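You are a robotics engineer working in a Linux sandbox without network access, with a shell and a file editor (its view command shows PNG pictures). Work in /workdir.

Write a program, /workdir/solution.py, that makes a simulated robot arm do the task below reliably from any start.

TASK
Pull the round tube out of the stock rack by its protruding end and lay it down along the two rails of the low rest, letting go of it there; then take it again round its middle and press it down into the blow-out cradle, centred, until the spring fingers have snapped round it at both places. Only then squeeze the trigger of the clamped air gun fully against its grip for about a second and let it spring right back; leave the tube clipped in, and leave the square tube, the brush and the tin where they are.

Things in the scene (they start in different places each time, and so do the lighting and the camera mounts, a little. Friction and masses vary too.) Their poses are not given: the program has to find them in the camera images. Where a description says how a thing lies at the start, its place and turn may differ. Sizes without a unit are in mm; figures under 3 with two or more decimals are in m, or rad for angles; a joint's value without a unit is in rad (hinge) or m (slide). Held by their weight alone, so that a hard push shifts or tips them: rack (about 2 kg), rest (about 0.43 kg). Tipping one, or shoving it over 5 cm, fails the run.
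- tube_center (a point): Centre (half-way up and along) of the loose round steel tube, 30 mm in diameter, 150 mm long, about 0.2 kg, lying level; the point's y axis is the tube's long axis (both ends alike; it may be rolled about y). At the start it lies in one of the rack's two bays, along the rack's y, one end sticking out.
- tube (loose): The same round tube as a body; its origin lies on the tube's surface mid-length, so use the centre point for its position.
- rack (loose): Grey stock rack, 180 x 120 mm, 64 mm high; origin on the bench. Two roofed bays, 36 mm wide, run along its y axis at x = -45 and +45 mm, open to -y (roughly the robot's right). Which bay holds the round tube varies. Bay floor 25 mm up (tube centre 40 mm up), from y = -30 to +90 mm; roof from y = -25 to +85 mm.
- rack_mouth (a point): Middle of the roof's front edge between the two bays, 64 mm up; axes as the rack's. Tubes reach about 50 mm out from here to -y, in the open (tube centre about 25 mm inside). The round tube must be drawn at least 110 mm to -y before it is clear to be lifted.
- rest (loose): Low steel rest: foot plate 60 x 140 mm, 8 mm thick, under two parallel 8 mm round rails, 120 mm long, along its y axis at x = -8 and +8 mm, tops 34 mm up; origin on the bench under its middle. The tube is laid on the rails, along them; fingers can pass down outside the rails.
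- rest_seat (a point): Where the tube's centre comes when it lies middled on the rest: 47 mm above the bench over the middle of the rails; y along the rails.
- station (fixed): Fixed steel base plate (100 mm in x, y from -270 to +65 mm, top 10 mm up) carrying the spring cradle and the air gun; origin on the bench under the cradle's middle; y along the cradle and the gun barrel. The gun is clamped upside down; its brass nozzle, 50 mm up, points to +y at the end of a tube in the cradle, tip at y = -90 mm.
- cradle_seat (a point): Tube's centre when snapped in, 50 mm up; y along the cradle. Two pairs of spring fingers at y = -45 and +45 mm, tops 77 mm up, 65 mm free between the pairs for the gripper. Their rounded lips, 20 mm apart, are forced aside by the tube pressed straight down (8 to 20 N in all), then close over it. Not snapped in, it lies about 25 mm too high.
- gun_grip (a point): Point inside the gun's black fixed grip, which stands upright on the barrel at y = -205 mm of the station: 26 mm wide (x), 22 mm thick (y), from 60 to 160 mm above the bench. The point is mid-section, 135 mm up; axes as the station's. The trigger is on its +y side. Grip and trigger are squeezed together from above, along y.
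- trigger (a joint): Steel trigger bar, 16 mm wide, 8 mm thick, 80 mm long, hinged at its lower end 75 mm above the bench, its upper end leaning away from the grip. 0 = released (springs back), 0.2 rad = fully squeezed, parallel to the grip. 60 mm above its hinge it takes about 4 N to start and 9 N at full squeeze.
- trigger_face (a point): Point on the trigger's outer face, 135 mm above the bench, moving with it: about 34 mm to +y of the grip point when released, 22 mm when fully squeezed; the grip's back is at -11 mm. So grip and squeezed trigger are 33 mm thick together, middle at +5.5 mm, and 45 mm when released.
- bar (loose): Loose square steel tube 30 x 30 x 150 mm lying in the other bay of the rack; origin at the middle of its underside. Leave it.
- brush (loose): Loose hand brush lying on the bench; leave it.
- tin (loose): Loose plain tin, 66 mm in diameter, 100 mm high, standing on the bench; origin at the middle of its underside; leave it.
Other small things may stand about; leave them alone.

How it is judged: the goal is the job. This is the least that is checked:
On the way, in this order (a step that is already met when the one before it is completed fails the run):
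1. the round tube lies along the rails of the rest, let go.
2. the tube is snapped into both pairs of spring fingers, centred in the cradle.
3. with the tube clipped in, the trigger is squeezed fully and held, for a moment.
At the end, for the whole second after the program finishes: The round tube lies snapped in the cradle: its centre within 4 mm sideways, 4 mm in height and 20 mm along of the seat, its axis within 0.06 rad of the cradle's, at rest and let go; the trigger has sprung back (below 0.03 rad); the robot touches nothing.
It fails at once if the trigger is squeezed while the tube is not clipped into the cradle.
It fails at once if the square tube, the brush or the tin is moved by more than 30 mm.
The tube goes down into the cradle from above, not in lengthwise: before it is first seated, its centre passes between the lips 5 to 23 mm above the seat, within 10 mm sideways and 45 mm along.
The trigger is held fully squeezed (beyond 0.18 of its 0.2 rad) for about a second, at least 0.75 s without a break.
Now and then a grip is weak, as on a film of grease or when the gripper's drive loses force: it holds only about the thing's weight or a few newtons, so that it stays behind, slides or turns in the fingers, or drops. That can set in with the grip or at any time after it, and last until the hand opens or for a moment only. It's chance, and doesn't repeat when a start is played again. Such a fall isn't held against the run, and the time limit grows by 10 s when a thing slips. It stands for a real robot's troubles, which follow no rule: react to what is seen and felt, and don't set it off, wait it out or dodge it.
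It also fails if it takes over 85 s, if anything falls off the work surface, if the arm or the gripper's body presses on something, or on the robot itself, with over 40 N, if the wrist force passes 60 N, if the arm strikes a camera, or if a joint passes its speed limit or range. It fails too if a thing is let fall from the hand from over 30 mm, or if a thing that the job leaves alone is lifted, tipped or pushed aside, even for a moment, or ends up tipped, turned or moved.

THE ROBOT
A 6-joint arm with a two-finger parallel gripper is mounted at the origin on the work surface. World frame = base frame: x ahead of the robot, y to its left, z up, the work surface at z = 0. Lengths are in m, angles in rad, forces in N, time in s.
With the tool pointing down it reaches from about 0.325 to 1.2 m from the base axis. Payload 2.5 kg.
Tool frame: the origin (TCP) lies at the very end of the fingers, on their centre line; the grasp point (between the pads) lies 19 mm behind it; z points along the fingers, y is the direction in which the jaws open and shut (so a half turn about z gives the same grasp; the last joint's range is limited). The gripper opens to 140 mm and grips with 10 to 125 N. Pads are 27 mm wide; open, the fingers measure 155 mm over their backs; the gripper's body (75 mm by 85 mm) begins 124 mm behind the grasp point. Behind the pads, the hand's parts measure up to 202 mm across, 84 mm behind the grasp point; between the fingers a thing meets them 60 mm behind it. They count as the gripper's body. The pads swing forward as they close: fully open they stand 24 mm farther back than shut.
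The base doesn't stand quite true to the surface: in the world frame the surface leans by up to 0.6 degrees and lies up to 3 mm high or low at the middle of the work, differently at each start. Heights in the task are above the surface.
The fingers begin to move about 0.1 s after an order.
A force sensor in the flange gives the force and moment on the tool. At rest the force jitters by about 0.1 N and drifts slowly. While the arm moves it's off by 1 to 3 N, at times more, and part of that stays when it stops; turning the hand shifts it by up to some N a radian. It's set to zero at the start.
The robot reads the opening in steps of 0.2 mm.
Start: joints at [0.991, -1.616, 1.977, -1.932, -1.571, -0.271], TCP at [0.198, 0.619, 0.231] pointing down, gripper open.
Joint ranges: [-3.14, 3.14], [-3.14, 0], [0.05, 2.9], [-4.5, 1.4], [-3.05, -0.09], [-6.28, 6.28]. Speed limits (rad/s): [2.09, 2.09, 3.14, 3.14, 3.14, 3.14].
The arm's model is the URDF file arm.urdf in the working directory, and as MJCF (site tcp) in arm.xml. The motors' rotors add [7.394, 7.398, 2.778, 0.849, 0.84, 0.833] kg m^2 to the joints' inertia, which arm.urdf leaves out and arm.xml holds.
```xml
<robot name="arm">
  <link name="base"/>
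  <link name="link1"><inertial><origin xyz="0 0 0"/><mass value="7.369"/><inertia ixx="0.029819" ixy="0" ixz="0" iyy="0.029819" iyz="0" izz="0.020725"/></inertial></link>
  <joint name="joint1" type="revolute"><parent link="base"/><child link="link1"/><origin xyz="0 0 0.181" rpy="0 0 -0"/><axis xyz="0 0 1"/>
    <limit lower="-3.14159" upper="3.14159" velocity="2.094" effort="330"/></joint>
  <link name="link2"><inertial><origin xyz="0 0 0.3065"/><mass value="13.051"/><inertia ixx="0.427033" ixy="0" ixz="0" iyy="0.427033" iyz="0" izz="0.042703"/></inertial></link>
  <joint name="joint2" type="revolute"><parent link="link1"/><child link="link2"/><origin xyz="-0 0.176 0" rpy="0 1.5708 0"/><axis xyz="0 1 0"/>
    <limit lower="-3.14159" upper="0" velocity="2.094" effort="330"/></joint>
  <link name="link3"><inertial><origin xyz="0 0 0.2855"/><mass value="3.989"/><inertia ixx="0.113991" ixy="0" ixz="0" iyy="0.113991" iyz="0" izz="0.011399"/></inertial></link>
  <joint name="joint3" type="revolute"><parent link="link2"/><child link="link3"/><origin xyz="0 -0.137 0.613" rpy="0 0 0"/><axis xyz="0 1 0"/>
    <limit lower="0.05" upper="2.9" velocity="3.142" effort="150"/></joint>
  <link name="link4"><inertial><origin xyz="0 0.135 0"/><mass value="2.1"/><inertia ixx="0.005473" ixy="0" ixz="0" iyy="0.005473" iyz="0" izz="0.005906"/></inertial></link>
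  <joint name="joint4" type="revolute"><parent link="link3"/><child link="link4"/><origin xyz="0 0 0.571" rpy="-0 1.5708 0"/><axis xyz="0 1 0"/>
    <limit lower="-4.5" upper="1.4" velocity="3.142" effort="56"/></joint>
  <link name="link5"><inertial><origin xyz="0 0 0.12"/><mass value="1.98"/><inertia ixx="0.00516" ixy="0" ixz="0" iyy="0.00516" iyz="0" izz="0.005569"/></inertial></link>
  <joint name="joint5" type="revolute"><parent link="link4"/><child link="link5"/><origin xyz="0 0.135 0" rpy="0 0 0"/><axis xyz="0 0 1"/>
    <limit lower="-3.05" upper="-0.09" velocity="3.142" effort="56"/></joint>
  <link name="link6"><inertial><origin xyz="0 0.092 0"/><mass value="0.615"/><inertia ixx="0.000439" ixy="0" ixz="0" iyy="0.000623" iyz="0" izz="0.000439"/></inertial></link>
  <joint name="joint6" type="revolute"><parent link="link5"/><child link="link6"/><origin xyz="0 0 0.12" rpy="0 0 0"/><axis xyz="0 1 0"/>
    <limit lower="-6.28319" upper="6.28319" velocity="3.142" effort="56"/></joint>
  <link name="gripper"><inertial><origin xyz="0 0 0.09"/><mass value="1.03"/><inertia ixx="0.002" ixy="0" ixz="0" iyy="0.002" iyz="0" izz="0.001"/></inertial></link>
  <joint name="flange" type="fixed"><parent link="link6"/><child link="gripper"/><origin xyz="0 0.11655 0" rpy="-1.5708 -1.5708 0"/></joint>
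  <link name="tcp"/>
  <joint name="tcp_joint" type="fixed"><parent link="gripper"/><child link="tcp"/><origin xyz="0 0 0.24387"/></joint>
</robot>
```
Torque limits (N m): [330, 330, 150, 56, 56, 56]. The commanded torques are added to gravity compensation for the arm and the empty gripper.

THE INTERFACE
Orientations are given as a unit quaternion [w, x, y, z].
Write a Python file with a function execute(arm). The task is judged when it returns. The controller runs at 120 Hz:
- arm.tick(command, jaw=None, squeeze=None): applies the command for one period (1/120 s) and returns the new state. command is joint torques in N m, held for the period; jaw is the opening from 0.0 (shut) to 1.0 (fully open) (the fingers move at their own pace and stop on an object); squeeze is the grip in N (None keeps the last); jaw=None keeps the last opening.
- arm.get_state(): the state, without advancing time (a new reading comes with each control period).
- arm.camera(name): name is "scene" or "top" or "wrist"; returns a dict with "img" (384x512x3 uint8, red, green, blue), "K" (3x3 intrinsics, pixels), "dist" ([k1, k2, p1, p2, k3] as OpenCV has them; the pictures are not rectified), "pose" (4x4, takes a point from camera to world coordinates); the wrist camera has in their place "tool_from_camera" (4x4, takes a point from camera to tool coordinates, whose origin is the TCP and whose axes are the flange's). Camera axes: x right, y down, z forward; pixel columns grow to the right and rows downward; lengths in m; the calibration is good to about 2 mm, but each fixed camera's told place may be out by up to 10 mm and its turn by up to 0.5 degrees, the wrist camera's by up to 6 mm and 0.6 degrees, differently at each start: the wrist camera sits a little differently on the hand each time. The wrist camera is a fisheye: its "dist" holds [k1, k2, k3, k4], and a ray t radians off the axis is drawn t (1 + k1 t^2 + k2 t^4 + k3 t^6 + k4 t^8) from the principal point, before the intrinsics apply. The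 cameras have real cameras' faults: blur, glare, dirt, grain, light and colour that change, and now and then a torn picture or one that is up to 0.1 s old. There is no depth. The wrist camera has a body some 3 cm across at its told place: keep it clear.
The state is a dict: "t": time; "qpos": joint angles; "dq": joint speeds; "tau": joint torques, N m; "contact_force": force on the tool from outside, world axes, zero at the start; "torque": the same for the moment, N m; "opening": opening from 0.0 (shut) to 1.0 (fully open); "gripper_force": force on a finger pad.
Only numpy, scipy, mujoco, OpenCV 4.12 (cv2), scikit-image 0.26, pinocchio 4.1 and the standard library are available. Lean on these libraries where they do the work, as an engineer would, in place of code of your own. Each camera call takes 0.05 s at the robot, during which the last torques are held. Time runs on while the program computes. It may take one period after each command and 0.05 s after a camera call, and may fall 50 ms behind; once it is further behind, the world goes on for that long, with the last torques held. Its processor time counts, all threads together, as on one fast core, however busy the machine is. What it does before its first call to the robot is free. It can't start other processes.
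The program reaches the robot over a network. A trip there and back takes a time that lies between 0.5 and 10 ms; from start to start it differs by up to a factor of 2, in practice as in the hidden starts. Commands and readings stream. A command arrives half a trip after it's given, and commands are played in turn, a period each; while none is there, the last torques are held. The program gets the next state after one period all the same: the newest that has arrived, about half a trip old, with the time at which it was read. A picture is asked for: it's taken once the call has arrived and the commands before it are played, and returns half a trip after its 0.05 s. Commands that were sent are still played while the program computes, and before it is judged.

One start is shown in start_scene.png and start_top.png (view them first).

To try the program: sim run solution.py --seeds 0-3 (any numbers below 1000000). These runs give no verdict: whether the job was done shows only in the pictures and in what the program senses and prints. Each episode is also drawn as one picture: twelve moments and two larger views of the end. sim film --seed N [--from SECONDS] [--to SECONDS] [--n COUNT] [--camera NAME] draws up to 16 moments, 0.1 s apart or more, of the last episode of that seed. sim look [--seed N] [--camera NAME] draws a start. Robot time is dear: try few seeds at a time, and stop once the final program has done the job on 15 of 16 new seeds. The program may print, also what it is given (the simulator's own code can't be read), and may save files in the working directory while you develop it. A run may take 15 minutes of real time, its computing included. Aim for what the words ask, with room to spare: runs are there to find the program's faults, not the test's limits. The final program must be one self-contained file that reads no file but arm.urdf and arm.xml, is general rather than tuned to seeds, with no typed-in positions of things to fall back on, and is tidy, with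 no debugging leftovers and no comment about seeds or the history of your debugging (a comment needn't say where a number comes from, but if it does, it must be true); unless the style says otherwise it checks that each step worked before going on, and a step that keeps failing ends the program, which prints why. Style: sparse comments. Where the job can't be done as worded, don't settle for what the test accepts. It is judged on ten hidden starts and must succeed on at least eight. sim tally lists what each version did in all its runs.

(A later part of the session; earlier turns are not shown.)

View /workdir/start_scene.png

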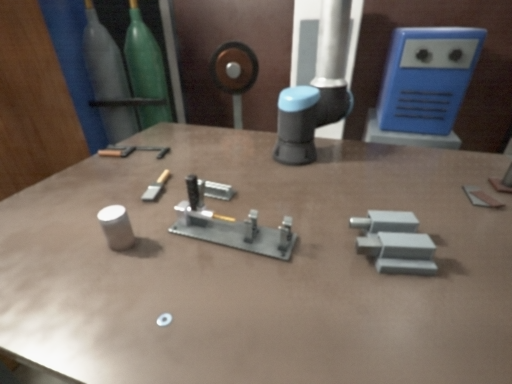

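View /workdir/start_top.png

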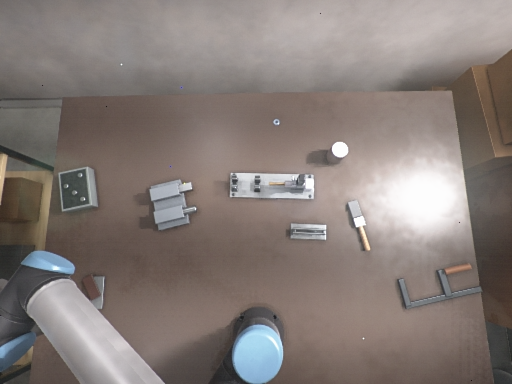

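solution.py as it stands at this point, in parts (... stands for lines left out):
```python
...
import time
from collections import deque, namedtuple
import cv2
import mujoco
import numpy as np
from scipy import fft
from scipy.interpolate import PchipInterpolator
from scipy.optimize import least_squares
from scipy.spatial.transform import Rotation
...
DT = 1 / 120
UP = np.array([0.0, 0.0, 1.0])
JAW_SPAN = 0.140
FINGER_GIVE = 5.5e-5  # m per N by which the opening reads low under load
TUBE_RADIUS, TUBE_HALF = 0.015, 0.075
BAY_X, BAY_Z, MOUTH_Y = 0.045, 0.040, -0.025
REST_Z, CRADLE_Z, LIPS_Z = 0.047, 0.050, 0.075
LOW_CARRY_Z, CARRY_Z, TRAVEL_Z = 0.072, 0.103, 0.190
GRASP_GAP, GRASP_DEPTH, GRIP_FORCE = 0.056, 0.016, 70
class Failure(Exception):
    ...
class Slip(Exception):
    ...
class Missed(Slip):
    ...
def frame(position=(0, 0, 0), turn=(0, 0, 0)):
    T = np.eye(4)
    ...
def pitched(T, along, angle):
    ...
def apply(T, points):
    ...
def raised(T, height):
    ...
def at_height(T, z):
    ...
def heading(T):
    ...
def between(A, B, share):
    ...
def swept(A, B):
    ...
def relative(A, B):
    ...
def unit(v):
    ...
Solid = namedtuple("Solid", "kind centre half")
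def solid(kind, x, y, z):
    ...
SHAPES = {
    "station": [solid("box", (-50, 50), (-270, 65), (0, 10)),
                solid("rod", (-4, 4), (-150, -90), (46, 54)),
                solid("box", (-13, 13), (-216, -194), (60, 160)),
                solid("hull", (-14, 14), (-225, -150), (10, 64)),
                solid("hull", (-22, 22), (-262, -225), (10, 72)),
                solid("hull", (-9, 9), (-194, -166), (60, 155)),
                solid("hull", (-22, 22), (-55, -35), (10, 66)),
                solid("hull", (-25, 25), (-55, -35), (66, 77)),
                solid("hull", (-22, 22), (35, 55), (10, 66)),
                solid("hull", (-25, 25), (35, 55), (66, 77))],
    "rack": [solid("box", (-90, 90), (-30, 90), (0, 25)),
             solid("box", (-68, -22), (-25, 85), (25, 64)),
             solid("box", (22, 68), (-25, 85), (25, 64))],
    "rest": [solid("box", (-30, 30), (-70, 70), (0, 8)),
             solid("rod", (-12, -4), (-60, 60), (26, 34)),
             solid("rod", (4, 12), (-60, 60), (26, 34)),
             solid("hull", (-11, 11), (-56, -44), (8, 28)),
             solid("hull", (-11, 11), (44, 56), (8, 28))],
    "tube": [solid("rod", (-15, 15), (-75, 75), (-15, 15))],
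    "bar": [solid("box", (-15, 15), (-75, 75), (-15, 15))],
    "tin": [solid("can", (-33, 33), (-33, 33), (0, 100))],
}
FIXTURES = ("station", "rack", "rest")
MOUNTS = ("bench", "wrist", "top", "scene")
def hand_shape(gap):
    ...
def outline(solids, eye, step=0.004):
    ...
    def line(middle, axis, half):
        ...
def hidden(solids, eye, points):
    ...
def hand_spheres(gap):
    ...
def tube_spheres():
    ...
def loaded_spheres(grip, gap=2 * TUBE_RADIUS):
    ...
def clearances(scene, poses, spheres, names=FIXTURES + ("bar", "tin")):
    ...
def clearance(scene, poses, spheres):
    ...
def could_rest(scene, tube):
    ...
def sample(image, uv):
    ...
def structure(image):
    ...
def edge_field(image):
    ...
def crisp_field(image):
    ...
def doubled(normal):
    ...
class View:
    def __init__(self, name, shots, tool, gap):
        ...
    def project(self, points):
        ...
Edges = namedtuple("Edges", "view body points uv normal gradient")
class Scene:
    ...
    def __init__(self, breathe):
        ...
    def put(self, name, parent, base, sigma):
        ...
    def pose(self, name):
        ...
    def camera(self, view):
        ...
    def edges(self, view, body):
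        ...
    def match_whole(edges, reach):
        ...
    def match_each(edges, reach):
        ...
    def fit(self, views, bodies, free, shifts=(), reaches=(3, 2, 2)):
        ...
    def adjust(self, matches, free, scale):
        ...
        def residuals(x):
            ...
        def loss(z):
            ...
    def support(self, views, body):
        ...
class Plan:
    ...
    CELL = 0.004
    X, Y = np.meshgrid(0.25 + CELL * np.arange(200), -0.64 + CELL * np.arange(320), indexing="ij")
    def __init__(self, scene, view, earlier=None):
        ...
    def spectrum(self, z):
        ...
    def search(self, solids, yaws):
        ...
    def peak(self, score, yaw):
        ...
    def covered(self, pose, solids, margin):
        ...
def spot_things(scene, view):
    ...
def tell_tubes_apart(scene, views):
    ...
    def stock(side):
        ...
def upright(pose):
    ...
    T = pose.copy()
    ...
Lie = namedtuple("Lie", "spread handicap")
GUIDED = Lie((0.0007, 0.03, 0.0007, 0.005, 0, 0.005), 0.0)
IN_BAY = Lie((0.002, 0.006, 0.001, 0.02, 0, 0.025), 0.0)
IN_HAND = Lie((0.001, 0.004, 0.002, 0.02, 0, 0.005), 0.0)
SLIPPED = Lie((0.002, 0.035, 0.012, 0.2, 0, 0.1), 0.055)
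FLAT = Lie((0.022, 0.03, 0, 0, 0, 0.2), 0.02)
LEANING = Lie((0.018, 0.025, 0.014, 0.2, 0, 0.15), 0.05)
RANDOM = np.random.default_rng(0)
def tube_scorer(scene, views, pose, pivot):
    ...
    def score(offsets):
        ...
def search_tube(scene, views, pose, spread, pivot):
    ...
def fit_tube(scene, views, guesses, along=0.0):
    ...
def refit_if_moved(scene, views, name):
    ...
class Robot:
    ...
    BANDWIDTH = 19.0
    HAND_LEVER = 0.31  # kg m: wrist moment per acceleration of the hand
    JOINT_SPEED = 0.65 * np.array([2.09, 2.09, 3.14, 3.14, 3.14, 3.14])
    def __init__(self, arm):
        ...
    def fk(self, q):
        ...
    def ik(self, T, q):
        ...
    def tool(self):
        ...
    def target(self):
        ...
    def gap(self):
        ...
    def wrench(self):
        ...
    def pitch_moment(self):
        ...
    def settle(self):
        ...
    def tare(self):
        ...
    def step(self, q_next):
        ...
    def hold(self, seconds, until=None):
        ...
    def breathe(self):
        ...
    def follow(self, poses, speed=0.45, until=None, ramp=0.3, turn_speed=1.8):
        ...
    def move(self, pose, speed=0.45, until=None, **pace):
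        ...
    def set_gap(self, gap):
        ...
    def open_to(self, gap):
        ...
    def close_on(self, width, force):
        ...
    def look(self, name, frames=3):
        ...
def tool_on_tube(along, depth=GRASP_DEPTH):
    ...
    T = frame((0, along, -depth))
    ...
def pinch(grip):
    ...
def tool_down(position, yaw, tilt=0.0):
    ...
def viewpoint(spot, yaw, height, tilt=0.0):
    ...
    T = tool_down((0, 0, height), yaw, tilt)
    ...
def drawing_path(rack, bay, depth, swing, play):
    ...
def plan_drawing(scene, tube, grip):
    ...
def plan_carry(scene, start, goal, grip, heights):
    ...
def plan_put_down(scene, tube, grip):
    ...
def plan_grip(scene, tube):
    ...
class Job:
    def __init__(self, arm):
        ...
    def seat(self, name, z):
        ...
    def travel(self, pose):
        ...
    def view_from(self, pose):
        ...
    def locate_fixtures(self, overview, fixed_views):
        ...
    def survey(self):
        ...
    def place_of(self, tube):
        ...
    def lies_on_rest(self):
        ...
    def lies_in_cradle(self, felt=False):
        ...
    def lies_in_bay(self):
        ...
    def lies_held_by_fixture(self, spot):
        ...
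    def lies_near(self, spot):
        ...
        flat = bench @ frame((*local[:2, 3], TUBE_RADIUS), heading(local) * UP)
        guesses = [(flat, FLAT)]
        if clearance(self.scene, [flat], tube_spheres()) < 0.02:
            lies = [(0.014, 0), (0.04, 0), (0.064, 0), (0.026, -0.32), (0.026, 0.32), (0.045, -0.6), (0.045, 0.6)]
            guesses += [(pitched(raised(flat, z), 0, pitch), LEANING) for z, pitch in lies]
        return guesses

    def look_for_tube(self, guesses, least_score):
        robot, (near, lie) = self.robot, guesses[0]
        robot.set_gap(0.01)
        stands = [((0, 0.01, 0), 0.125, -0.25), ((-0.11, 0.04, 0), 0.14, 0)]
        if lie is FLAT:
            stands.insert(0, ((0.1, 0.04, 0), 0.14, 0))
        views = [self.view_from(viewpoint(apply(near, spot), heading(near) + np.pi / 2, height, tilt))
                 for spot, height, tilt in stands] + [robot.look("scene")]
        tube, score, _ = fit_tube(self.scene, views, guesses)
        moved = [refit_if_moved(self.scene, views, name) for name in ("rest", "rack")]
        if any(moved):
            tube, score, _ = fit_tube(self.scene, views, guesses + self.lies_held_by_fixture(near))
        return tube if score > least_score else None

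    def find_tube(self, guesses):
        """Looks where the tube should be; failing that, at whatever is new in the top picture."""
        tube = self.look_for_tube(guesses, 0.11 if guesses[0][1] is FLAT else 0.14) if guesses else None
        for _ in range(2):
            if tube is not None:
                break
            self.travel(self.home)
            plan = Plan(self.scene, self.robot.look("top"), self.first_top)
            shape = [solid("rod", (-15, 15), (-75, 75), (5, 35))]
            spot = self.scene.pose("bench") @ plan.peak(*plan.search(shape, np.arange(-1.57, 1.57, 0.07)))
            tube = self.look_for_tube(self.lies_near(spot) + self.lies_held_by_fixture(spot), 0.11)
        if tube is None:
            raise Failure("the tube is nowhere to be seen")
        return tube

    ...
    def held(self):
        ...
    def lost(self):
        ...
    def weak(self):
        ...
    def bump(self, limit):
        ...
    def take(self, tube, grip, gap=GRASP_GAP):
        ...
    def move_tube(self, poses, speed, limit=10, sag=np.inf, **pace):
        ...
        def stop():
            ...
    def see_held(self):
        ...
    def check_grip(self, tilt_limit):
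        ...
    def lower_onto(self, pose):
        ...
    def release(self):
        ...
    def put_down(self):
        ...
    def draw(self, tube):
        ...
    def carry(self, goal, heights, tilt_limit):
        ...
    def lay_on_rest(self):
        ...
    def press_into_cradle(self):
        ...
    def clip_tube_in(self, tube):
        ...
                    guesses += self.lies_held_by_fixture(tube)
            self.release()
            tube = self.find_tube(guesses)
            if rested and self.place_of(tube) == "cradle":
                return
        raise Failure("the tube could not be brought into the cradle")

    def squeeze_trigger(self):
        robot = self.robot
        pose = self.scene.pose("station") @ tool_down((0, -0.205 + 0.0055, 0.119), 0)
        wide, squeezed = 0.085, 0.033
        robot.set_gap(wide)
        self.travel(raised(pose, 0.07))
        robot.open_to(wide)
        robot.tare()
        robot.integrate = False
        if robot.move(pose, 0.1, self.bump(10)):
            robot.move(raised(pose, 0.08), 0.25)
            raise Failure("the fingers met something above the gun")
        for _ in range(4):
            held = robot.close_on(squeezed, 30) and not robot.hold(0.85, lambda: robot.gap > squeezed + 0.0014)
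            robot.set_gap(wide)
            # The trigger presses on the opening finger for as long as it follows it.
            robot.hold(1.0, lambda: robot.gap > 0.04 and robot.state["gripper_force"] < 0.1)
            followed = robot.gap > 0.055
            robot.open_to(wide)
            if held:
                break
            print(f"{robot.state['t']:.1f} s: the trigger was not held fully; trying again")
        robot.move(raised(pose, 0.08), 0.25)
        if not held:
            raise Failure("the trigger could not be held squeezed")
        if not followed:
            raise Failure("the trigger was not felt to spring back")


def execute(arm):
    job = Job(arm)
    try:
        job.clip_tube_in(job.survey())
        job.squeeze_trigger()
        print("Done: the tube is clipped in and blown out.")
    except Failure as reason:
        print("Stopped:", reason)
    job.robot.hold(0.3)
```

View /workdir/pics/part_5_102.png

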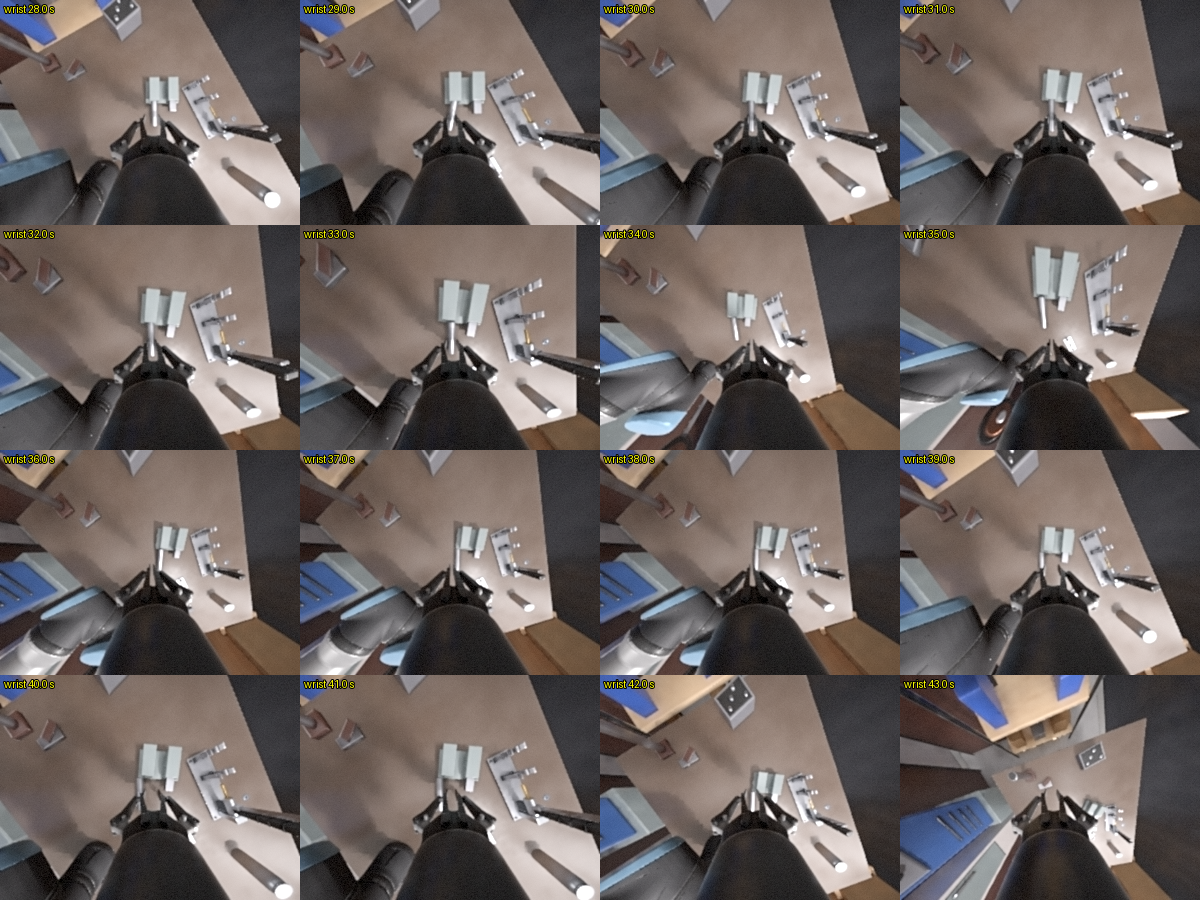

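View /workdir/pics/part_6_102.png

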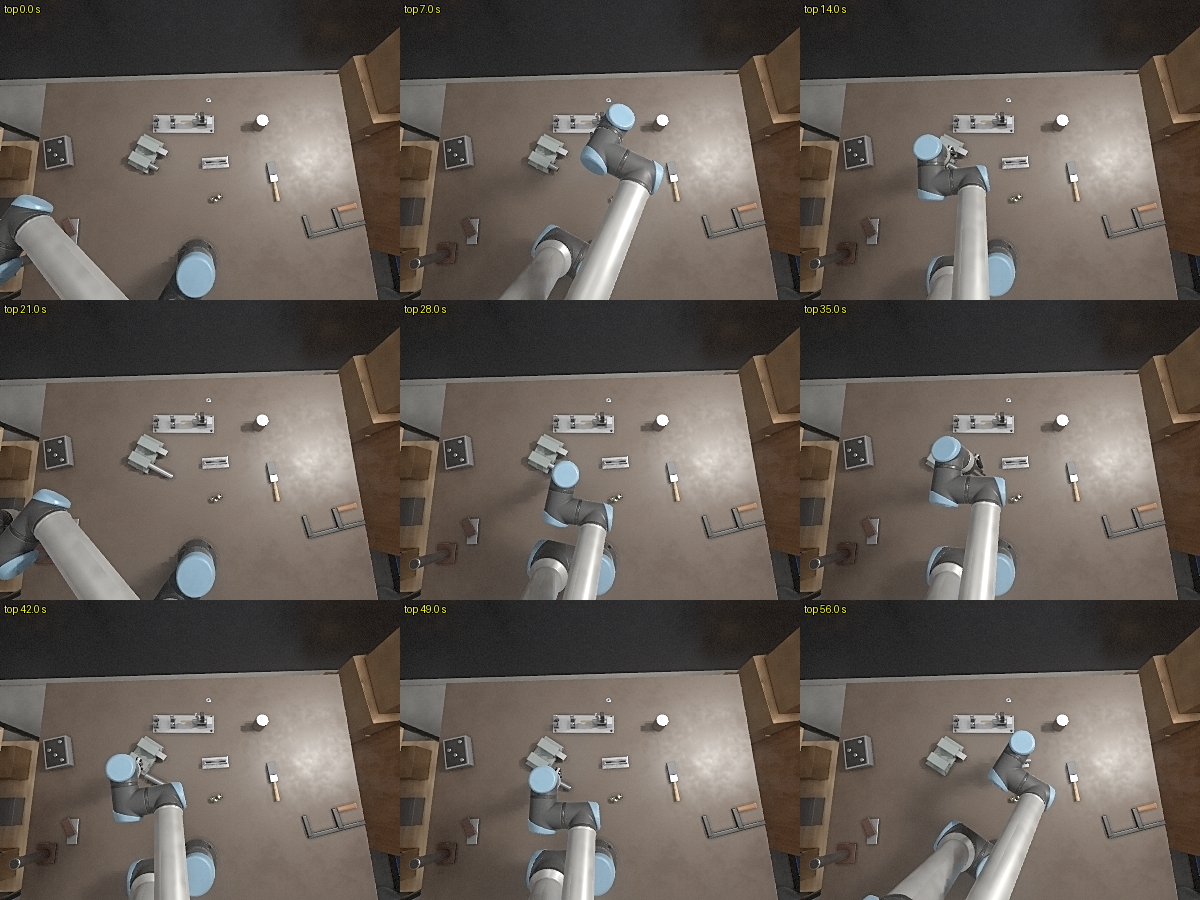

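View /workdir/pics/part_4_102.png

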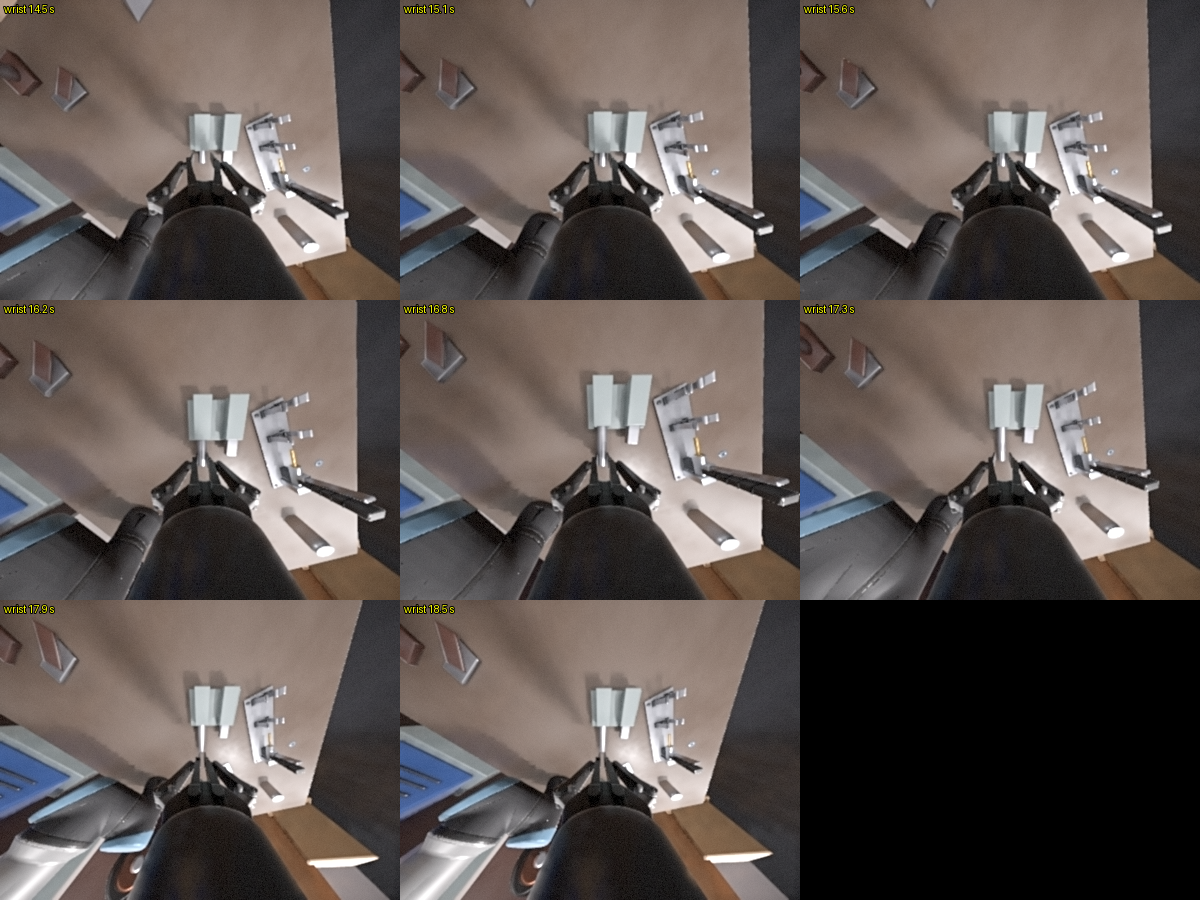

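```bash
cd /workdir && cat dev/mk.sh; ls dev data; for f in dev/i*.py dev/log*.py dev/wrap*.py; do [ -f $f ] && echo "== $f" && cat $f; done; cat dev/u2.py; cat dev/tk.py; grep -n DBG dev/debug_solution.py
```

```text
cd /workdir; cat dev/head.py dev/vis.py dev/rob.py dev/task.py > solution.py; cat solution.py dev/log.py $1 > dev/try.py
data:
c0.pkl
c1.pkl
run_152291.pkl
run_152367.pkl
run_152663.pkl
run_153353.pkl
run_153387.pkl
run_153402.pkl
run_153777.pkl
run_153942.pkl
run_d11.pkl
run_d2.pkl
run_e2.pkl
run_p9.pkl
run_s0.pkl
run_s11.pkl
run_s14.pkl
run_s2.pkl
run_s29.pkl
run_s8.pkl
run_s9.pkl
s11.pkl
s14.pkl
s2.pkl
s8.pkl
s9.pkl

dev:
c0.py
c1.py
debug_solution.py
head.py
i1.py
inj.py
log.py
mk.sh
pre_final.py
rob.py
t1.py
t10.py
t11.py
t2.py
t3.py
t4.py
t5.py
t6.py
t7.py
t8.py
t9.py
task.py
tk.py
try.py
u2.py
util.py
v0.py
v1.py
vis.py
== dev/i1.py

# ---- fault injection (development only): nth call of a method, delay, kind, duration
_ex2=execute
class _Arm:
    def __init__(s,a): s.a=a; s.plan=None; s.t0=None; s.t=0; s.done=False
    def get_state(s): return s.a.get_state()
    def camera(s,n):
        c=s.a.camera(n)
        if s.plan is None: s.plan=_PLAN['%d'%(abs(c['pose'][:3,3]).sum()*1e5)]; print('inject',s.plan)
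        return c
    def tick(s,u,jaw=None,squeeze=None):
        name,k,delay,kind,dur=s.plan or ('x',0,0,'',0)
        c=[i for i,m in enumerate(_L['marks']) if m[0]==name]
        m=[m for m in _L['marks'][c[0]:] if m[0]=='move_tube'] if c else []
        on=len(m)>k and m[k][1]+delay<s.t<m[k][1]+delay+dur and not s.done
        if on and jaw>0.25: s.done=True; on=False
        if on and s.t0 is None: s.t0=s.t; print('fault at',s.t)
        want=squeeze
        if on and kind=='drop': jaw=0.032/.14
        if on and kind=='loose': jaw=0.0299/.14
        if on and kind=='pivot': squeeze=10
        st=s.a.tick(u,jaw=jaw,squeeze=squeeze); s.t=st['t']
        if s.t0 and s.t<s.t0+dur+.3 and not s.done and kind!='drop' and st['opening']>.18:
            st=dict(st); st['opening']+=(st['gripper_force']-want)*5.5e-5/.14; st['gripper_force']=want
        return st
def execute(arm): _ex2(_Arm(arm))
_PLAN={'153387':('lay_on_rest',1,0.15,'loose',.45),'153942':('press_into_cradle',3,0.9,'drop',1.5),'152367':('draw',0,1.0,'loose',9),'153402':('press_into_cradle',1,0.55,'drop',.8)}
== dev/inj.py

# ---- fault injection (development only): nth call of a method, delay, kind, duration
_ex2=execute
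class _Arm:
    def __init__(s,a): s.a=a; s.plan=None; s.t0=None; s.t=0; s.done=False
    def get_state(s): return s.a.get_state()
    def camera(s,n):
        c=s.a.camera(n)
        if s.plan is None: s.plan=_PLAN['%d'%(abs(c['pose'][:3,3]).sum()*1e5)]; print('inject',s.plan)
        return c
    def tick(s,u,jaw=None,squeeze=None):
        name,k,delay,kind,dur=s.plan or ('x',0,0,'',0)
        c=[i for i,m in enumerate(_L['marks']) if m[0]==name]
        m=[m for m in _L['marks'][c[0]:] if m[0]=='move_tube'] if c else []
        on=len(m)>k and m[k][1]+delay<s.t<m[k][1]+delay+dur and not s.done
        if on and jaw>0.25: s.done=True; on=False
        if on and s.t0 is None: s.t0=s.t; print('fault at',s.t)
        want=squeeze
        if on and kind=='drop': jaw=0.032/.14
        if on and kind=='loose': jaw=0.0299/.14
        if on and kind=='pivot': squeeze=10
        st=s.a.tick(u,jaw=jaw,squeeze=squeeze); s.t=st['t']
        if s.t0 and s.t<s.t0+dur+.3 and not s.done and kind!='drop' and st['opening']>.18:
            st=dict(st); st['opening']+=(st['gripper_force']-want)*5.5e-5/.14; st['gripper_force']=want
        return st
def execute(arm): _ex2(_Arm(arm))
== dev/log.py

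# ---- development logging
import pickle as _pk
_L=dict(ticks=[],views=[],marks=[])
_step=Robot.step
def _s(self,q):
    _step(self,q); st=self.state
    _L['ticks'].append(np.r_[st['t'],st['qpos'],q,st['contact_force'],st['torque'],st['opening'],st['gripper_force'],self.jaw])
Robot.step=_s
_vi=View.__init__
def _v(self,name,shots,tool,gap):
    _vi(self,name,shots,tool,gap); _L['views'].append((name,shots,tool,gap,_L['ticks'][-1][0]))
View.__init__=_v
def _wrap(n):
    f=getattr(Job,n)
    def g(self,*a,**k):
        _L['job']=self
        sc=self.scene
        _L['marks'].append((n,self.robot.state['t'],_pk.dumps((sc.parent,sc.base,sc.offset,sc.sigma)),self.grip))
        return f(self,*a,**k)
    setattr(Job,n,g)
for _n in [n for n in vars(Job) if n[0]!='_' and callable(vars(Job)[n]) and n not in('lost','bump','seat','held','place_of','travel','view_from','weak','lies_in_bay','lies_on_rest','lies_in_cradle','lies_near','lies_held_by_fixture')]: _wrap(_n)
_ex=execute
def execute(arm):
    try: _ex(arm)
    finally:
        _L.pop('job',None); _L['ticks']=np.array(_L['ticks'])
        tag='%d'%(abs(_L['views'][0][1][0]['pose'][:3,3]).sum()*1e5)
        print('log',tag); _pk.dump(_L,open(f'data/run_{tag}.pkl','wb'))
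import pickle,sys,numpy as np,cv2,time
np.set_printoptions(precision=4,suppress=True,linewidth=200,legacy='1.25')
exec(open('solution.py').read())
exec('def overlay'+open('dev/util.py').read().split('def overlay')[1])
def load(tag):
    L=pickle.load(open(f'data/run_{tag}.pkl','rb'))
    V=[]
    for v in L['views']: V.append(View(*v[:4])); V[-1].t=v[4]
    return L,V
def scene_at(L,name,k=0):
    m=[m for m in L['marks'] if m[0]==name][k]
    sc=Scene(lambda:None); sc.parent,sc.base,sc.offset,sc.sigma=pickle.loads(m[2]); return sc
import pickle,sys,numpy as np
np.set_printoptions(precision=3,suppress=True,linewidth=200)
exec(open('solution.py').read())
L=pickle.load(open(f'data/run_{sys.argv[1]}.pkl','rb')); a,b,n=map(float,sys.argv[2:5])
class A:
    def get_state(s): return dict(qpos=np.zeros(6))
r=Robot(A())
print([(m[0],round(m[1],1)) for m in L['marks']])
T=L['ticks']; T=T[(T[:,0]>a)&(T[:,0]<b)][::int(n)]
for t in T:
    P=r.fk(t[1:7]); Q=r.fk(t[7:13])
    print('%.2f'%t[0],(P[:3,3]*1e3).round(1),((Q-P)[:3,3]*1e3).round(1),t[13:16].round(1),(P[:3,:3].T@t[16:19]).round(3),'%.1f %.1f'%(t[19]*140,t[20]))
564:    print('DBG  fits', [round(float(r[1]), 2) for r in results])
806:    print('DBG room', room)
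912:        print('DBG fixtures', [round(float(scene.support(close, n)), 2) for n in FIXTURES])
937:        print('DBG survey', robot.state['t'], round(margin, 2))
1000:            print('DBG moved')
1003:        print('DBG tube', round(robot.state['t'], 2), round(score, 2), (T[:3, 3] * 1e3).round(1), T[[0, 2], 1].round(3), self.place_of(tube))
1016:            print('DBG spot', spot[:2, 3], heading(spot))
1052:        print('DBG take', robot.state['t'], round(robot.gap, 4), round(robot.state['gripper_force'], 1), robot.wrench.round(2), grip[:3, 3])
1083:        print('DBG grip', round(robot.state['t'], 2), round(score, 2), (shift[:3, 3] * 1e3).round(1), shift[[0, 2], 1].round(3), lie is SLIPPED)
1111:        print('DBG lay', robot.state['t'], robot.state['gripper_force'], robot.wrench.round(2), (relative(pose, robot.tool @ np.linalg.inv(self.grip))[:3, 3] * 1e3).round(1))
1154:        print('DBG swing', heading(relative(self.scene.pose("rack"), path[-1])))
1169:        print('DBG route', len(route), lifted[2, 3])
1176:                print('DBG sag')
1197:        print('DBG press', robot.state['t'], robot.wrench.round(2), (relative(seat, robot.tool @ np.linalg.inv(self.grip))[:3, 3] * 1e3).round(1))
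1242:            print('DBG trig', robot.state['t'], held, robot.gap, robot.state['gripper_force'], robot.wrench.round(2))
1247:            print('DBG back', robot.gap)
```

```bash
cd /workdir && cat > dev/mk.sh <<'EOF'
cd /workdir; cat solution.py dev/log.py dev/dbg.py $1 > dev/try.py
EOF
cat > dev/dbg.py <<'EOF'

_ft=fit_tube
def fit_tube(scene,views,guesses,along=0.0):
    r=_ft(scene,views,guesses,along)
    _L.setdefault('fits',[]).append((_L['ticks'][-1][0],len(_L['views']),len(views),[(g,tuple(l)) for g,l in guesses],along,r[0],r[1],tuple(r[2])))
    print('fit %.1f n=%d score %.3f'%(_L['ticks'][-1][0],len(guesses),r[1]),r[0][:3,3].round(4),r[0][:3,1].round(3),r[2].spread[:3])
    return r
EOF
cat > dev/i2.py <<'EOF'

_ex2=execute
class _Arm:
    def __init__(s,a): s.a=a; s.plan=None; s.t0=None; s.t=0; s.done=False
    def get_state(s): return s.a.get_state()
    def camera(s,n):
        c=s.a.camera(n)
        if s.plan is None: s.plan=_PLAN.get('%d'%(abs(c['pose'][:3,3]).sum()*1e5),_PLAN['*']); print('inject',s.plan)
        return c
    def tick(s,u,jaw=None,squeeze=None):
        name,k,delay,kind,dur=s.plan or ('x',0,0,'',0)
        c=[i for i,m in enumerate(_L['marks']) if m[0]==name]
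        m=[m for m in _L['marks'][c[0]:] if m[0]=='move_tube'] if c else []
        on=len(m)>k and m[k][1]+delay<s.t<m[k][1]+delay+dur and not s.done
        if on and jaw>0.25: s.done=True; on=False
        if on and s.t0 is None: s.t0=s.t; print('fault at',s.t)
        want=squeeze
        if on and kind=='drop': jaw=0.032/.14
        if on and kind in('loose','drive'): jaw=0.0299/.14
        if on and kind=='pivot': squeeze=10
        st=s.a.tick(u,jaw=jaw,squeeze=squeeze); s.t=st['t']
        if s.t0 and s.t<s.t0+dur+.3 and not s.done and kind not in('drop','drive') and st['opening']>.18:
            st=dict(st); st['opening']+=(st['gripper_force']-want)*5.5e-5/.14; st['gripper_force']=want
        return st
def execute(arm): _ex2(_Arm(arm))
EOF
cp dev/i2.py dev/i3.py; echo "_PLAN={'*':('draw',0,0.8,'drive',3)}" >> dev/i3.py; sh dev/mk.sh dev/i3.py; sim run dev/try.py --seeds 102
```

```text
seed 102: ran (34.74 s)
  peaks (forces smoothed over 0.04 s; joint_speed as a share of its limit): {'wrist_N': 4.23, 'joint_speed': 0.62}
  printed:
    inject ('draw', 0, 0.8, 'drive', 3)
    fault at 15.8917
    16.1 s: the grip gave way; trying again
    fit 19.1 n=12 score 0.110 [0.4372 0.1777 0.0252] [0.456 0.872 0.177] (0.002, 0.006, 0.001)
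    fit 25.9 n=20 score 0.108 [0.4378 0.1791 0.0255] [0.445 0.878 0.177] (0.002, 0.006, 0.001)
    fit 32.8 n=20 score 0.108 [0.4373 0.1776 0.0252] [0.445 0.878 0.177] (0.002, 0.006, 0.001)
    Stopped: the tube is nowhere to be seen
    log 156289
seed 102 drawn, picture: /workdir/pics/film_36_102.png
1 run
```

```bash
cd /workdir && cat dev/util.py | sed -n '/def overlay/,$p'; cat > dev/t12.py <<'EOF'
exec(open('dev/u2.py').read())
L,V=load('156289')
print([(m[0],round(m[1],1)) for m in L['marks']])
print([(v.name,round(v.t,1)) for v in V])
sc=scene_at(L,'look_for_tube',0)
ims=[]
for f in L['fits'][:2]:
    views=V[f[1]-f[2]:f[1]]
    sc.put('tube',None,f[5],np.zeros(6))
    for v in views:
        e=sc.edges(v,'tube')
        c=e.uv.mean(0).astype(int); x0,y0=max(c[0]-50,0),max(c[1]-50,0)
        im=np.clip(v.image,0,255).astype(np.uint8)[y0:y0+100,x0:x0+100]
        a=cv2.resize(im,None,fx=3,fy=3,interpolation=cv2.INTER_CUBIC); b=a.copy()
        for p in e.uv: cv2.circle(b,tuple(((p-(x0,y0)+.5)*3-.5).round().astype(int).tolist()),1,(255,0,0),-1)
        cr=np.linalg.norm(v.crisp,axis=2)[y0:y0+100,x0:x0+100]
        cr=cv2.resize(np.dstack([np.clip(cr*400,0,255).astype(np.uint8)]*3),None,fx=3,fy=3,interpolation=cv2.INTER_NEAREST)
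        ims.append(np.vstack([a,b,cr]))
        print(v.name,len(e.uv),tube_scorer(sc,[v],f[5],np.zeros(3))(np.zeros((1,6))),sc.support([v],'tube'))
cv2.imwrite('pics/o.png',np.hstack(ims)[...,::-1])
EOF
python dev/t12.py
```

View /workdir/pics/o.png

```text
def overlay(sc,v,bodies,z=3,crop=None):
    im=cv2.resize(np.clip(v.image,0,255).astype('u1')[...,::-1],None,fx=z,fy=z,interpolation=cv2.INTER_CUBIC)
    U=[]
    for b in bodies:
        e=sc.edges(v,b); U.append(e.uv)
        for u in e.uv: cv2.circle(im,tuple(np.round(((u+.5)*z-.5)*16).astype(int)),12,(0,0,255) if b!='tube' else (0,200,0),-1,cv2.LINE_AA,4)
    if crop:
        U=np.vstack(U); c=((U.min(0)+U.max(0))/2*z).astype(int) if len(U) else (256*z,192*z)
        im=cv2.getRectSubPix(im,crop,(float(c[0]),float(c[1])))
    return im
def tile(I,n,f='m.png'):
    I=list(I)
    while len(I)%n: I.append(I[0]*0)
    cv2.imwrite(f,np.vstack([np.hstack(I[i:i+n]) for i in range(0,len(I),n)]))
[('survey', 0.0), ('locate_fixtures', 0.6), ('clip_tube_in', 12.7), ('draw', 12.7), ('take', 12.7), ('move_tube', 15.1), ('put_down', 16.1), ('release', 16.1), ('find_tube', 16.9), ('look_for_tube', 16.9), ('look_for_tube', 21.0), ('look_for_tube', 28.0)]
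[('top', 0.4), ('scene', 0.6), ('wrist', 3.0), ('wrist', 4.4), ('wrist', 5.9), ('wrist', 7.5), ('wrist', 8.8), ('wrist', 10.4), ('wrist', 17.7), ('wrist', 18.7), ('scene', 18.9), ('top', 21.0), ('wrist', 23.1), ('wrist', 24.0), ('wrist', 25.1), ('scene', 25.3), ('top', 27.9), ('wrist', 30.0), ('wrist', 31.0), ('wrist', 32.0), ('scene', 32.2)]
wrist 66 [0.0421] 0.16676231946752113
wrist 19 [0.2337] 0.33064721195190444
scene 81 [0.0967] 0.16240581502061546
wrist 47 [0.0347] 0.15252321786716289
wrist 83 [0.0454] 0.12956823115095606
wrist 43 [0.2604] 0.4087716384314043
scene 79 [0.0945] 0.15736521352360877
```

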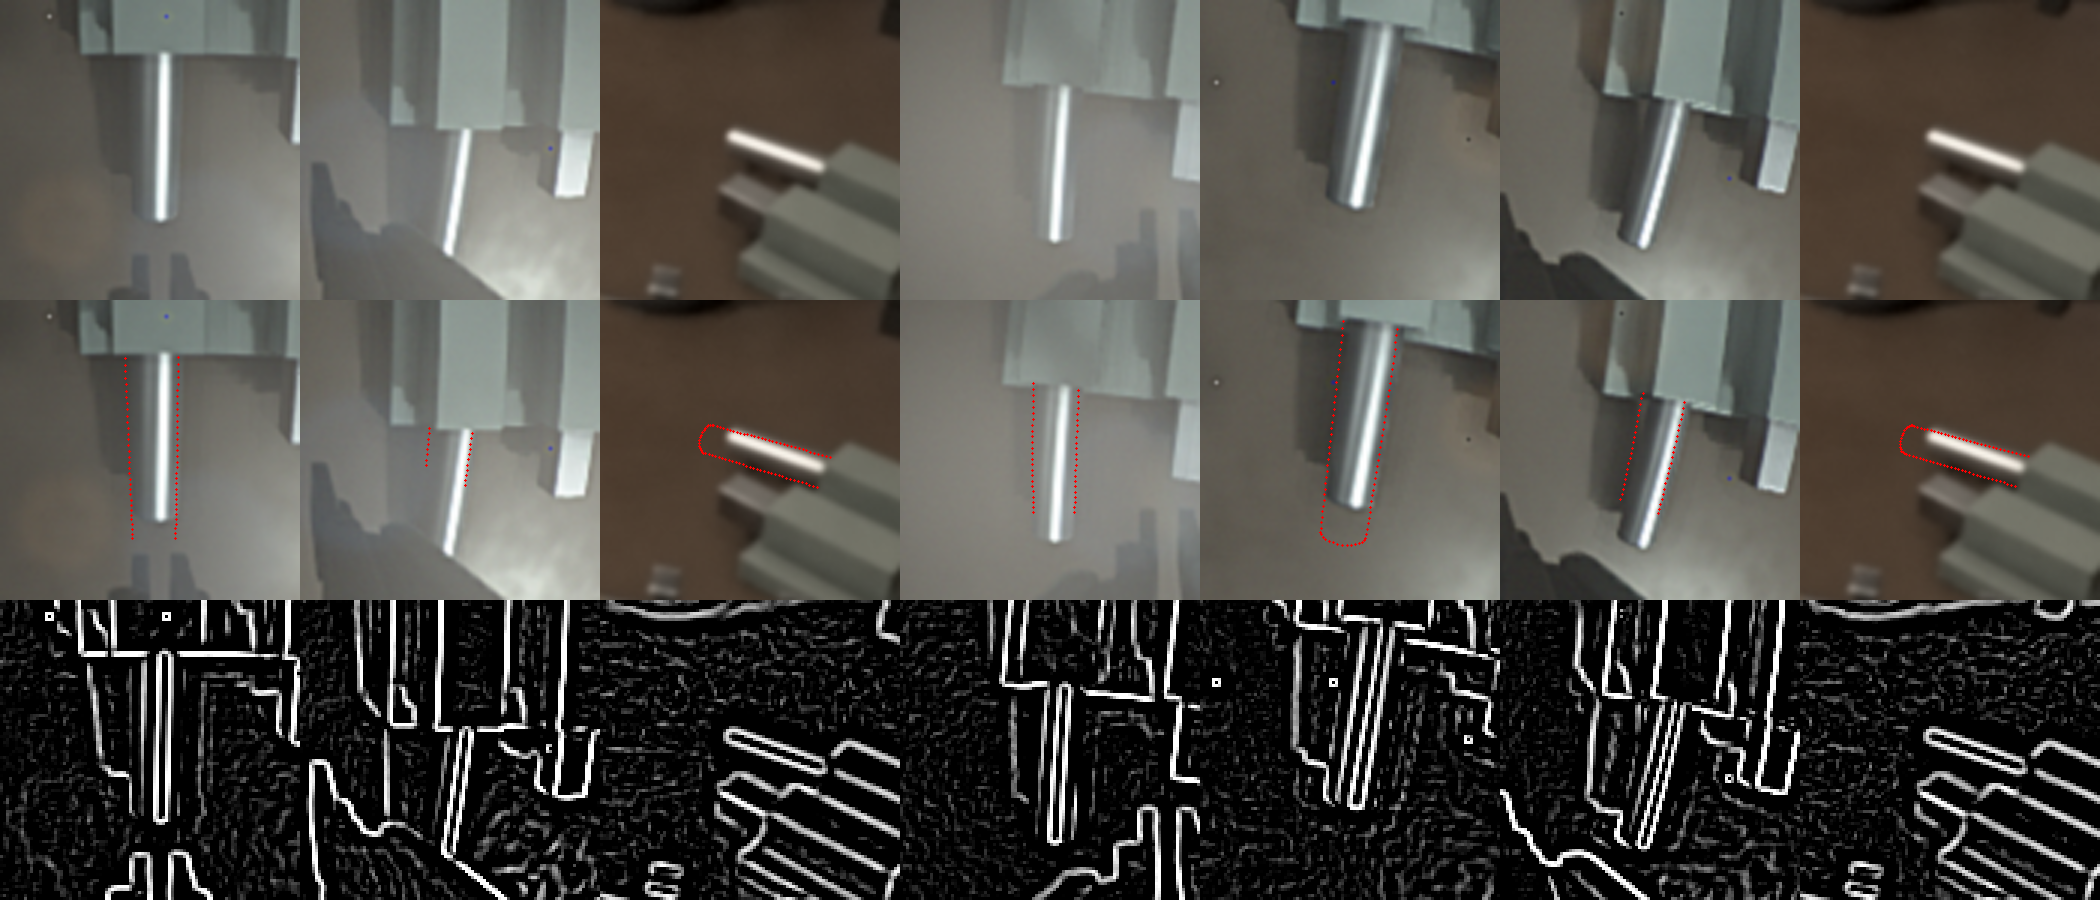

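```bash
cd /workdir && cat > dev/t13.py <<'EOF'
exec(open('dev/u2.py').read())
import glob,os
for f in sorted(glob.glob('data/run_*.pkl'),key=os.path.getmtime):
    tag=f[9:-4]
    L=pickle.load(open(f,'rb'))
    print(tag,'%d'%(abs(L['views'][0][1][0]['pose'][:3,3]).sum()*1e5),len(L['views']),[(m[0],round(m[1],1)) for m in L['marks'] if m[0] in('look_for_tube','draw','take','put_down','lay_on_rest','press_into_cradle','squeeze_trigger','see_held')])
EOF
python dev/t13.py
```

```text
152663 152663 24 [('draw', 13.6), ('take', 13.8), ('see_held', 19.5), ('lay_on_rest', 20.4), ('see_held', 21.2), ('see_held', 24.0), ('look_for_tube', 27.1), ('take', 29.7), ('press_into_cradle', 32.0), ('see_held', 32.7), ('see_held', 35.1), ('look_for_tube', 39.2), ('squeeze_trigger', 42.7)]
d2 152291 46 [('draw', 12.9), ('take', 13.1), ('see_held', 17.5), ('lay_on_rest', 18.4), ('see_held', 18.9), ('put_down', 20.7), ('see_held', 20.7), ('look_for_tube', 25.0), ('take', 33.5), ('lay_on_rest', 36.1), ('see_held', 36.7), ('put_down', 37.6), ('see_held', 37.6), ('look_for_tube', 41.6), ('take', 45.2), ('lay_on_rest', 47.6), ('see_held', 48.3), ('put_down', 49.2), ('see_held', 49.2), ('look_for_tube', 52.5), ('take', 56.1), ('lay_on_rest', 58.5), ('see_held', 59.2), ('see_held', 61.2), ('look_for_tube', 64.0), ('take', 66.7), ('press_into_cradle', 69.0), ('see_held', 69.7), ('see_held', 72.1), ('look_for_tube', 76.2), ('squeeze_trigger', 79.7)]
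d11 152367 31 [('draw', 12.8), ('take', 12.9), ('see_held', 17.2), ('lay_on_rest', 18.0), ('see_held', 18.5), ('see_held', 21.1), ('look_for_tube', 23.9), ('take', 26.5), ('press_into_cradle', 28.9), ('see_held', 29.5), ('put_down', 31.3), ('see_held', 31.3), ('look_for_tube', 36.2), ('take', 40.0), ('press_into_cradle', 42.4), ('see_held', 43.3), ('see_held', 45.0), ('look_for_tube', 49.0), ('squeeze_trigger', 52.5)]
s14 152663 24 [('draw', 13.6), ('take', 13.8), ('see_held', 19.5), ('lay_on_rest', 20.4), ('see_held', 21.2), ('see_held', 24.0), ('look_for_tube', 27.1), ('take', 29.7), ('press_into_cradle', 32.0), ('see_held', 32.7), ('see_held', 35.1), ('look_for_tube', 39.2), ('squeeze_trigger', 42.7)]
s2 152291 24 [('draw', 13.0), ('take', 13.2), ('see_held', 17.6), ('lay_on_rest', 18.6), ('see_held', 19.1), ('see_held', 21.6), ('look_for_tube', 24.4), ('take', 26.8), ('press_into_cradle', 29.1), ('see_held', 29.8), ('see_held', 32.1), ('look_for_tube', 36.4), ('squeeze_trigger', 39.8)]
s8 153942 29 [('draw', 13.5), ('take', 13.5), ('put_down', 17.2), ('look_for_tube', 18.1), ('draw', 21.5), ('take', 21.5), ('see_held', 25.4), ('lay_on_rest', 26.3), ('see_held', 26.9), ('see_held', 29.8), ('look_for_tube', 32.6), ('take', 35.4), ('press_into_cradle', 37.8), ('see_held', 38.5), ('see_held', 40.7), ('see_held', 42.9), ('look_for_tube', 47.0), ('squeeze_trigger', 50.6)]
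s9 153387 24 [('draw', 13.2), ('take', 13.2), ('see_held', 17.6), ('lay_on_rest', 18.4), ('see_held', 18.9), ('see_held', 21.2), ('look_for_tube', 24.1), ('take', 26.8), ('press_into_cradle', 29.1), ('see_held', 29.8), ('see_held', 32.0), ('look_for_tube', 36.2), ('squeeze_trigger', 39.8)]
s11 152367 29 [('draw', 13.2), ('take', 13.2), ('see_held', 17.6), ('lay_on_rest', 18.5), ('see_held', 19.0), ('see_held', 21.6), ('look_for_tube', 24.4), ('take', 27.1), ('press_into_cradle', 29.4), ('put_down', 29.5), ('see_held', 29.5), ('look_for_tube', 32.5), ('take', 35.3), ('press_into_cradle', 37.6), ('see_held', 38.3), ('see_held', 40.4), ('look_for_tube', 44.6), ('squeeze_trigger', 48.2)]
s0 153402 24 [('draw', 12.5), ('take', 12.5), ('see_held', 16.8), ('lay_on_rest', 17.7), ('see_held', 18.2), ('see_held', 19.9), ('look_for_tube', 22.7), ('take', 25.4), ('press_into_cradle', 27.7), ('see_held', 28.4), ('see_held', 30.6), ('look_for_tube', 35.3), ('squeeze_trigger', 38.8)]
152291 152291 33 [('draw', 12.8), ('take', 13.0), ('see_held', 17.5), ('lay_on_rest', 18.6), ('see_held', 19.0), ('put_down', 20.3), ('see_held', 20.5), ('look_for_tube', 24.4), ('take', 29.8), ('lay_on_rest', 32.2), ('see_held', 32.8), ('see_held', 34.4), ('look_for_tube', 36.8), ('take', 39.2), ('press_into_cradle', 41.5), ('see_held', 42.2), ('see_held', 44.2), ('look_for_tube', 48.1), ('squeeze_trigger', 50.7)]
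p9 153387 41 [('draw', 13.3), ('take', 13.4), ('see_held', 17.8), ('lay_on_rest', 18.8), ('see_held', 19.2), ('see_held', 20.3), ('put_down', 20.9), ('see_held', 21.1), ('look_for_tube', 22.9), ('look_for_tube', 28.9), ('take', 34.5), ('lay_on_rest', 37.0), ('see_held', 37.6), ('see_held', 39.0), ('see_held', 39.9), ('look_for_tube', 42.6), ('take', 45.1), ('press_into_cradle', 47.5), ('see_held', 48.1), ('see_held', 50.0), ('look_for_tube', 53.8), ('squeeze_trigger', 56.5)]
e2 152291 33 [('draw', 12.8), ('take', 13.0), ('see_held', 17.5), ('lay_on_rest', 18.6), ('see_held', 19.0), ('put_down', 20.3), ('see_held', 20.5), ('look_for_tube', 24.4), ('take', 29.8), ('lay_on_rest', 32.2), ('see_held', 32.8), ('see_held', 34.4), ('look_for_tube', 36.8), ('take', 39.2), ('press_into_cradle', 41.5), ('see_held', 42.2), ('see_held', 44.2), ('look_for_tube', 48.1), ('squeeze_trigger', 50.7)]
152367 152367 30 [('draw', 13.2), ('take', 13.2), ('see_held', 17.6), ('put_down', 18.1), ('see_held', 18.3), ('look_for_tube', 20.6), ('take', 24.3), ('lay_on_rest', 26.7), ('see_held', 27.4), ('see_held', 29.7), ('look_for_tube', 32.1), ('take', 34.6), ('press_into_cradle', 37.0), ('see_held', 37.7), ('see_held', 39.4), ('look_for_tube', 43.2), ('squeeze_trigger', 46.0)]
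153387 153387 34 [('draw', 12.8), ('take', 12.8), ('see_held', 17.2), ('lay_on_rest', 18.2), ('see_held', 18.7), ('see_held', 19.7), ('put_down', 20.3), ('see_held', 20.5), ('look_for_tube', 24.1), ('take', 27.9), ('lay_on_rest', 30.4), ('see_held', 31.1), ('see_held', 32.7), ('look_for_tube', 35.0), ('take', 37.5), ('press_into_cradle', 39.9), ('see_held', 40.6), ('see_held', 42.4), ('look_for_tube', 46.0), ('squeeze_trigger', 48.8)]
153942 153942 31 [('draw', 13.3), ('take', 13.3), ('see_held', 17.6), ('lay_on_rest', 18.7), ('see_held', 19.2), ('see_held', 21.8), ('look_for_tube', 24.2), ('take', 26.6), ('press_into_cradle', 29.0), ('see_held', 29.7), ('see_held', 33.0), ('look_for_tube', 37.3), ('take', 40.0), ('press_into_cradle', 42.4), ('see_held', 42.9), ('see_held', 43.5), ('look_for_tube', 46.9), ('squeeze_trigger', 49.6)]
153402 153402 33 [('draw', 13.0), ('take', 13.0), ('see_held', 17.4), ('lay_on_rest', 18.5), ('see_held', 18.9), ('see_held', 20.3), ('look_for_tube', 22.7), ('take', 25.1), ('press_into_cradle', 27.5), ('see_held', 28.2), ('put_down', 29.6), ('see_held', 29.8), ('look_for_tube', 33.6), ('take', 40.0), ('press_into_cradle', 42.4), ('see_held', 43.3), ('see_held', 44.8), ('look_for_tube', 48.6), ('squeeze_trigger', 51.2)]
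153353 153353 26 [('draw', 13.4), ('take', 13.4), ('see_held', 17.8), ('lay_on_rest', 18.9), ('see_held', 19.4), ('see_held', 21.8), ('look_for_tube', 24.2), ('take', 26.5), ('press_into_cradle', 28.8), ('see_held', 29.5), ('see_held', 30.4), ('see_held', 33.0), ('look_for_tube', 37.4), ('squeeze_trigger', 40.0)]
153777 153777 30 [('draw', 12.6), ('take', 12.8), ('see_held', 17.6), ('put_down', 18.1), ('see_held', 18.3), ('look_for_tube', 21.8), ('take', 25.6), ('lay_on_rest', 28.1), ('see_held', 28.8), ('see_held', 30.8), ('look_for_tube', 33.2), ('take', 35.6), ('press_into_cradle', 37.8), ('see_held', 38.5), ('see_held', 40.3), ('look_for_tube', 44.2), ('squeeze_trigger', 46.8)]
s29 153353 26 [('draw', 13.4), ('take', 13.4), ('see_held', 17.8), ('lay_on_rest', 18.9), ('see_held', 19.4), ('see_held', 21.8), ('look_for_tube', 24.2), ('take', 26.5), ('press_into_cradle', 28.8), ('see_held', 29.5), ('see_held', 30.4), ('see_held', 33.0), ('look_for_tube', 37.4), ('squeeze_trigger', 40.0)]
156289 156289 21 [('draw', 12.7), ('take', 12.7), ('put_down', 16.1), ('look_for_tube', 16.9), ('look_for_tube', 21.0), ('look_for_tube', 28.0)]
```

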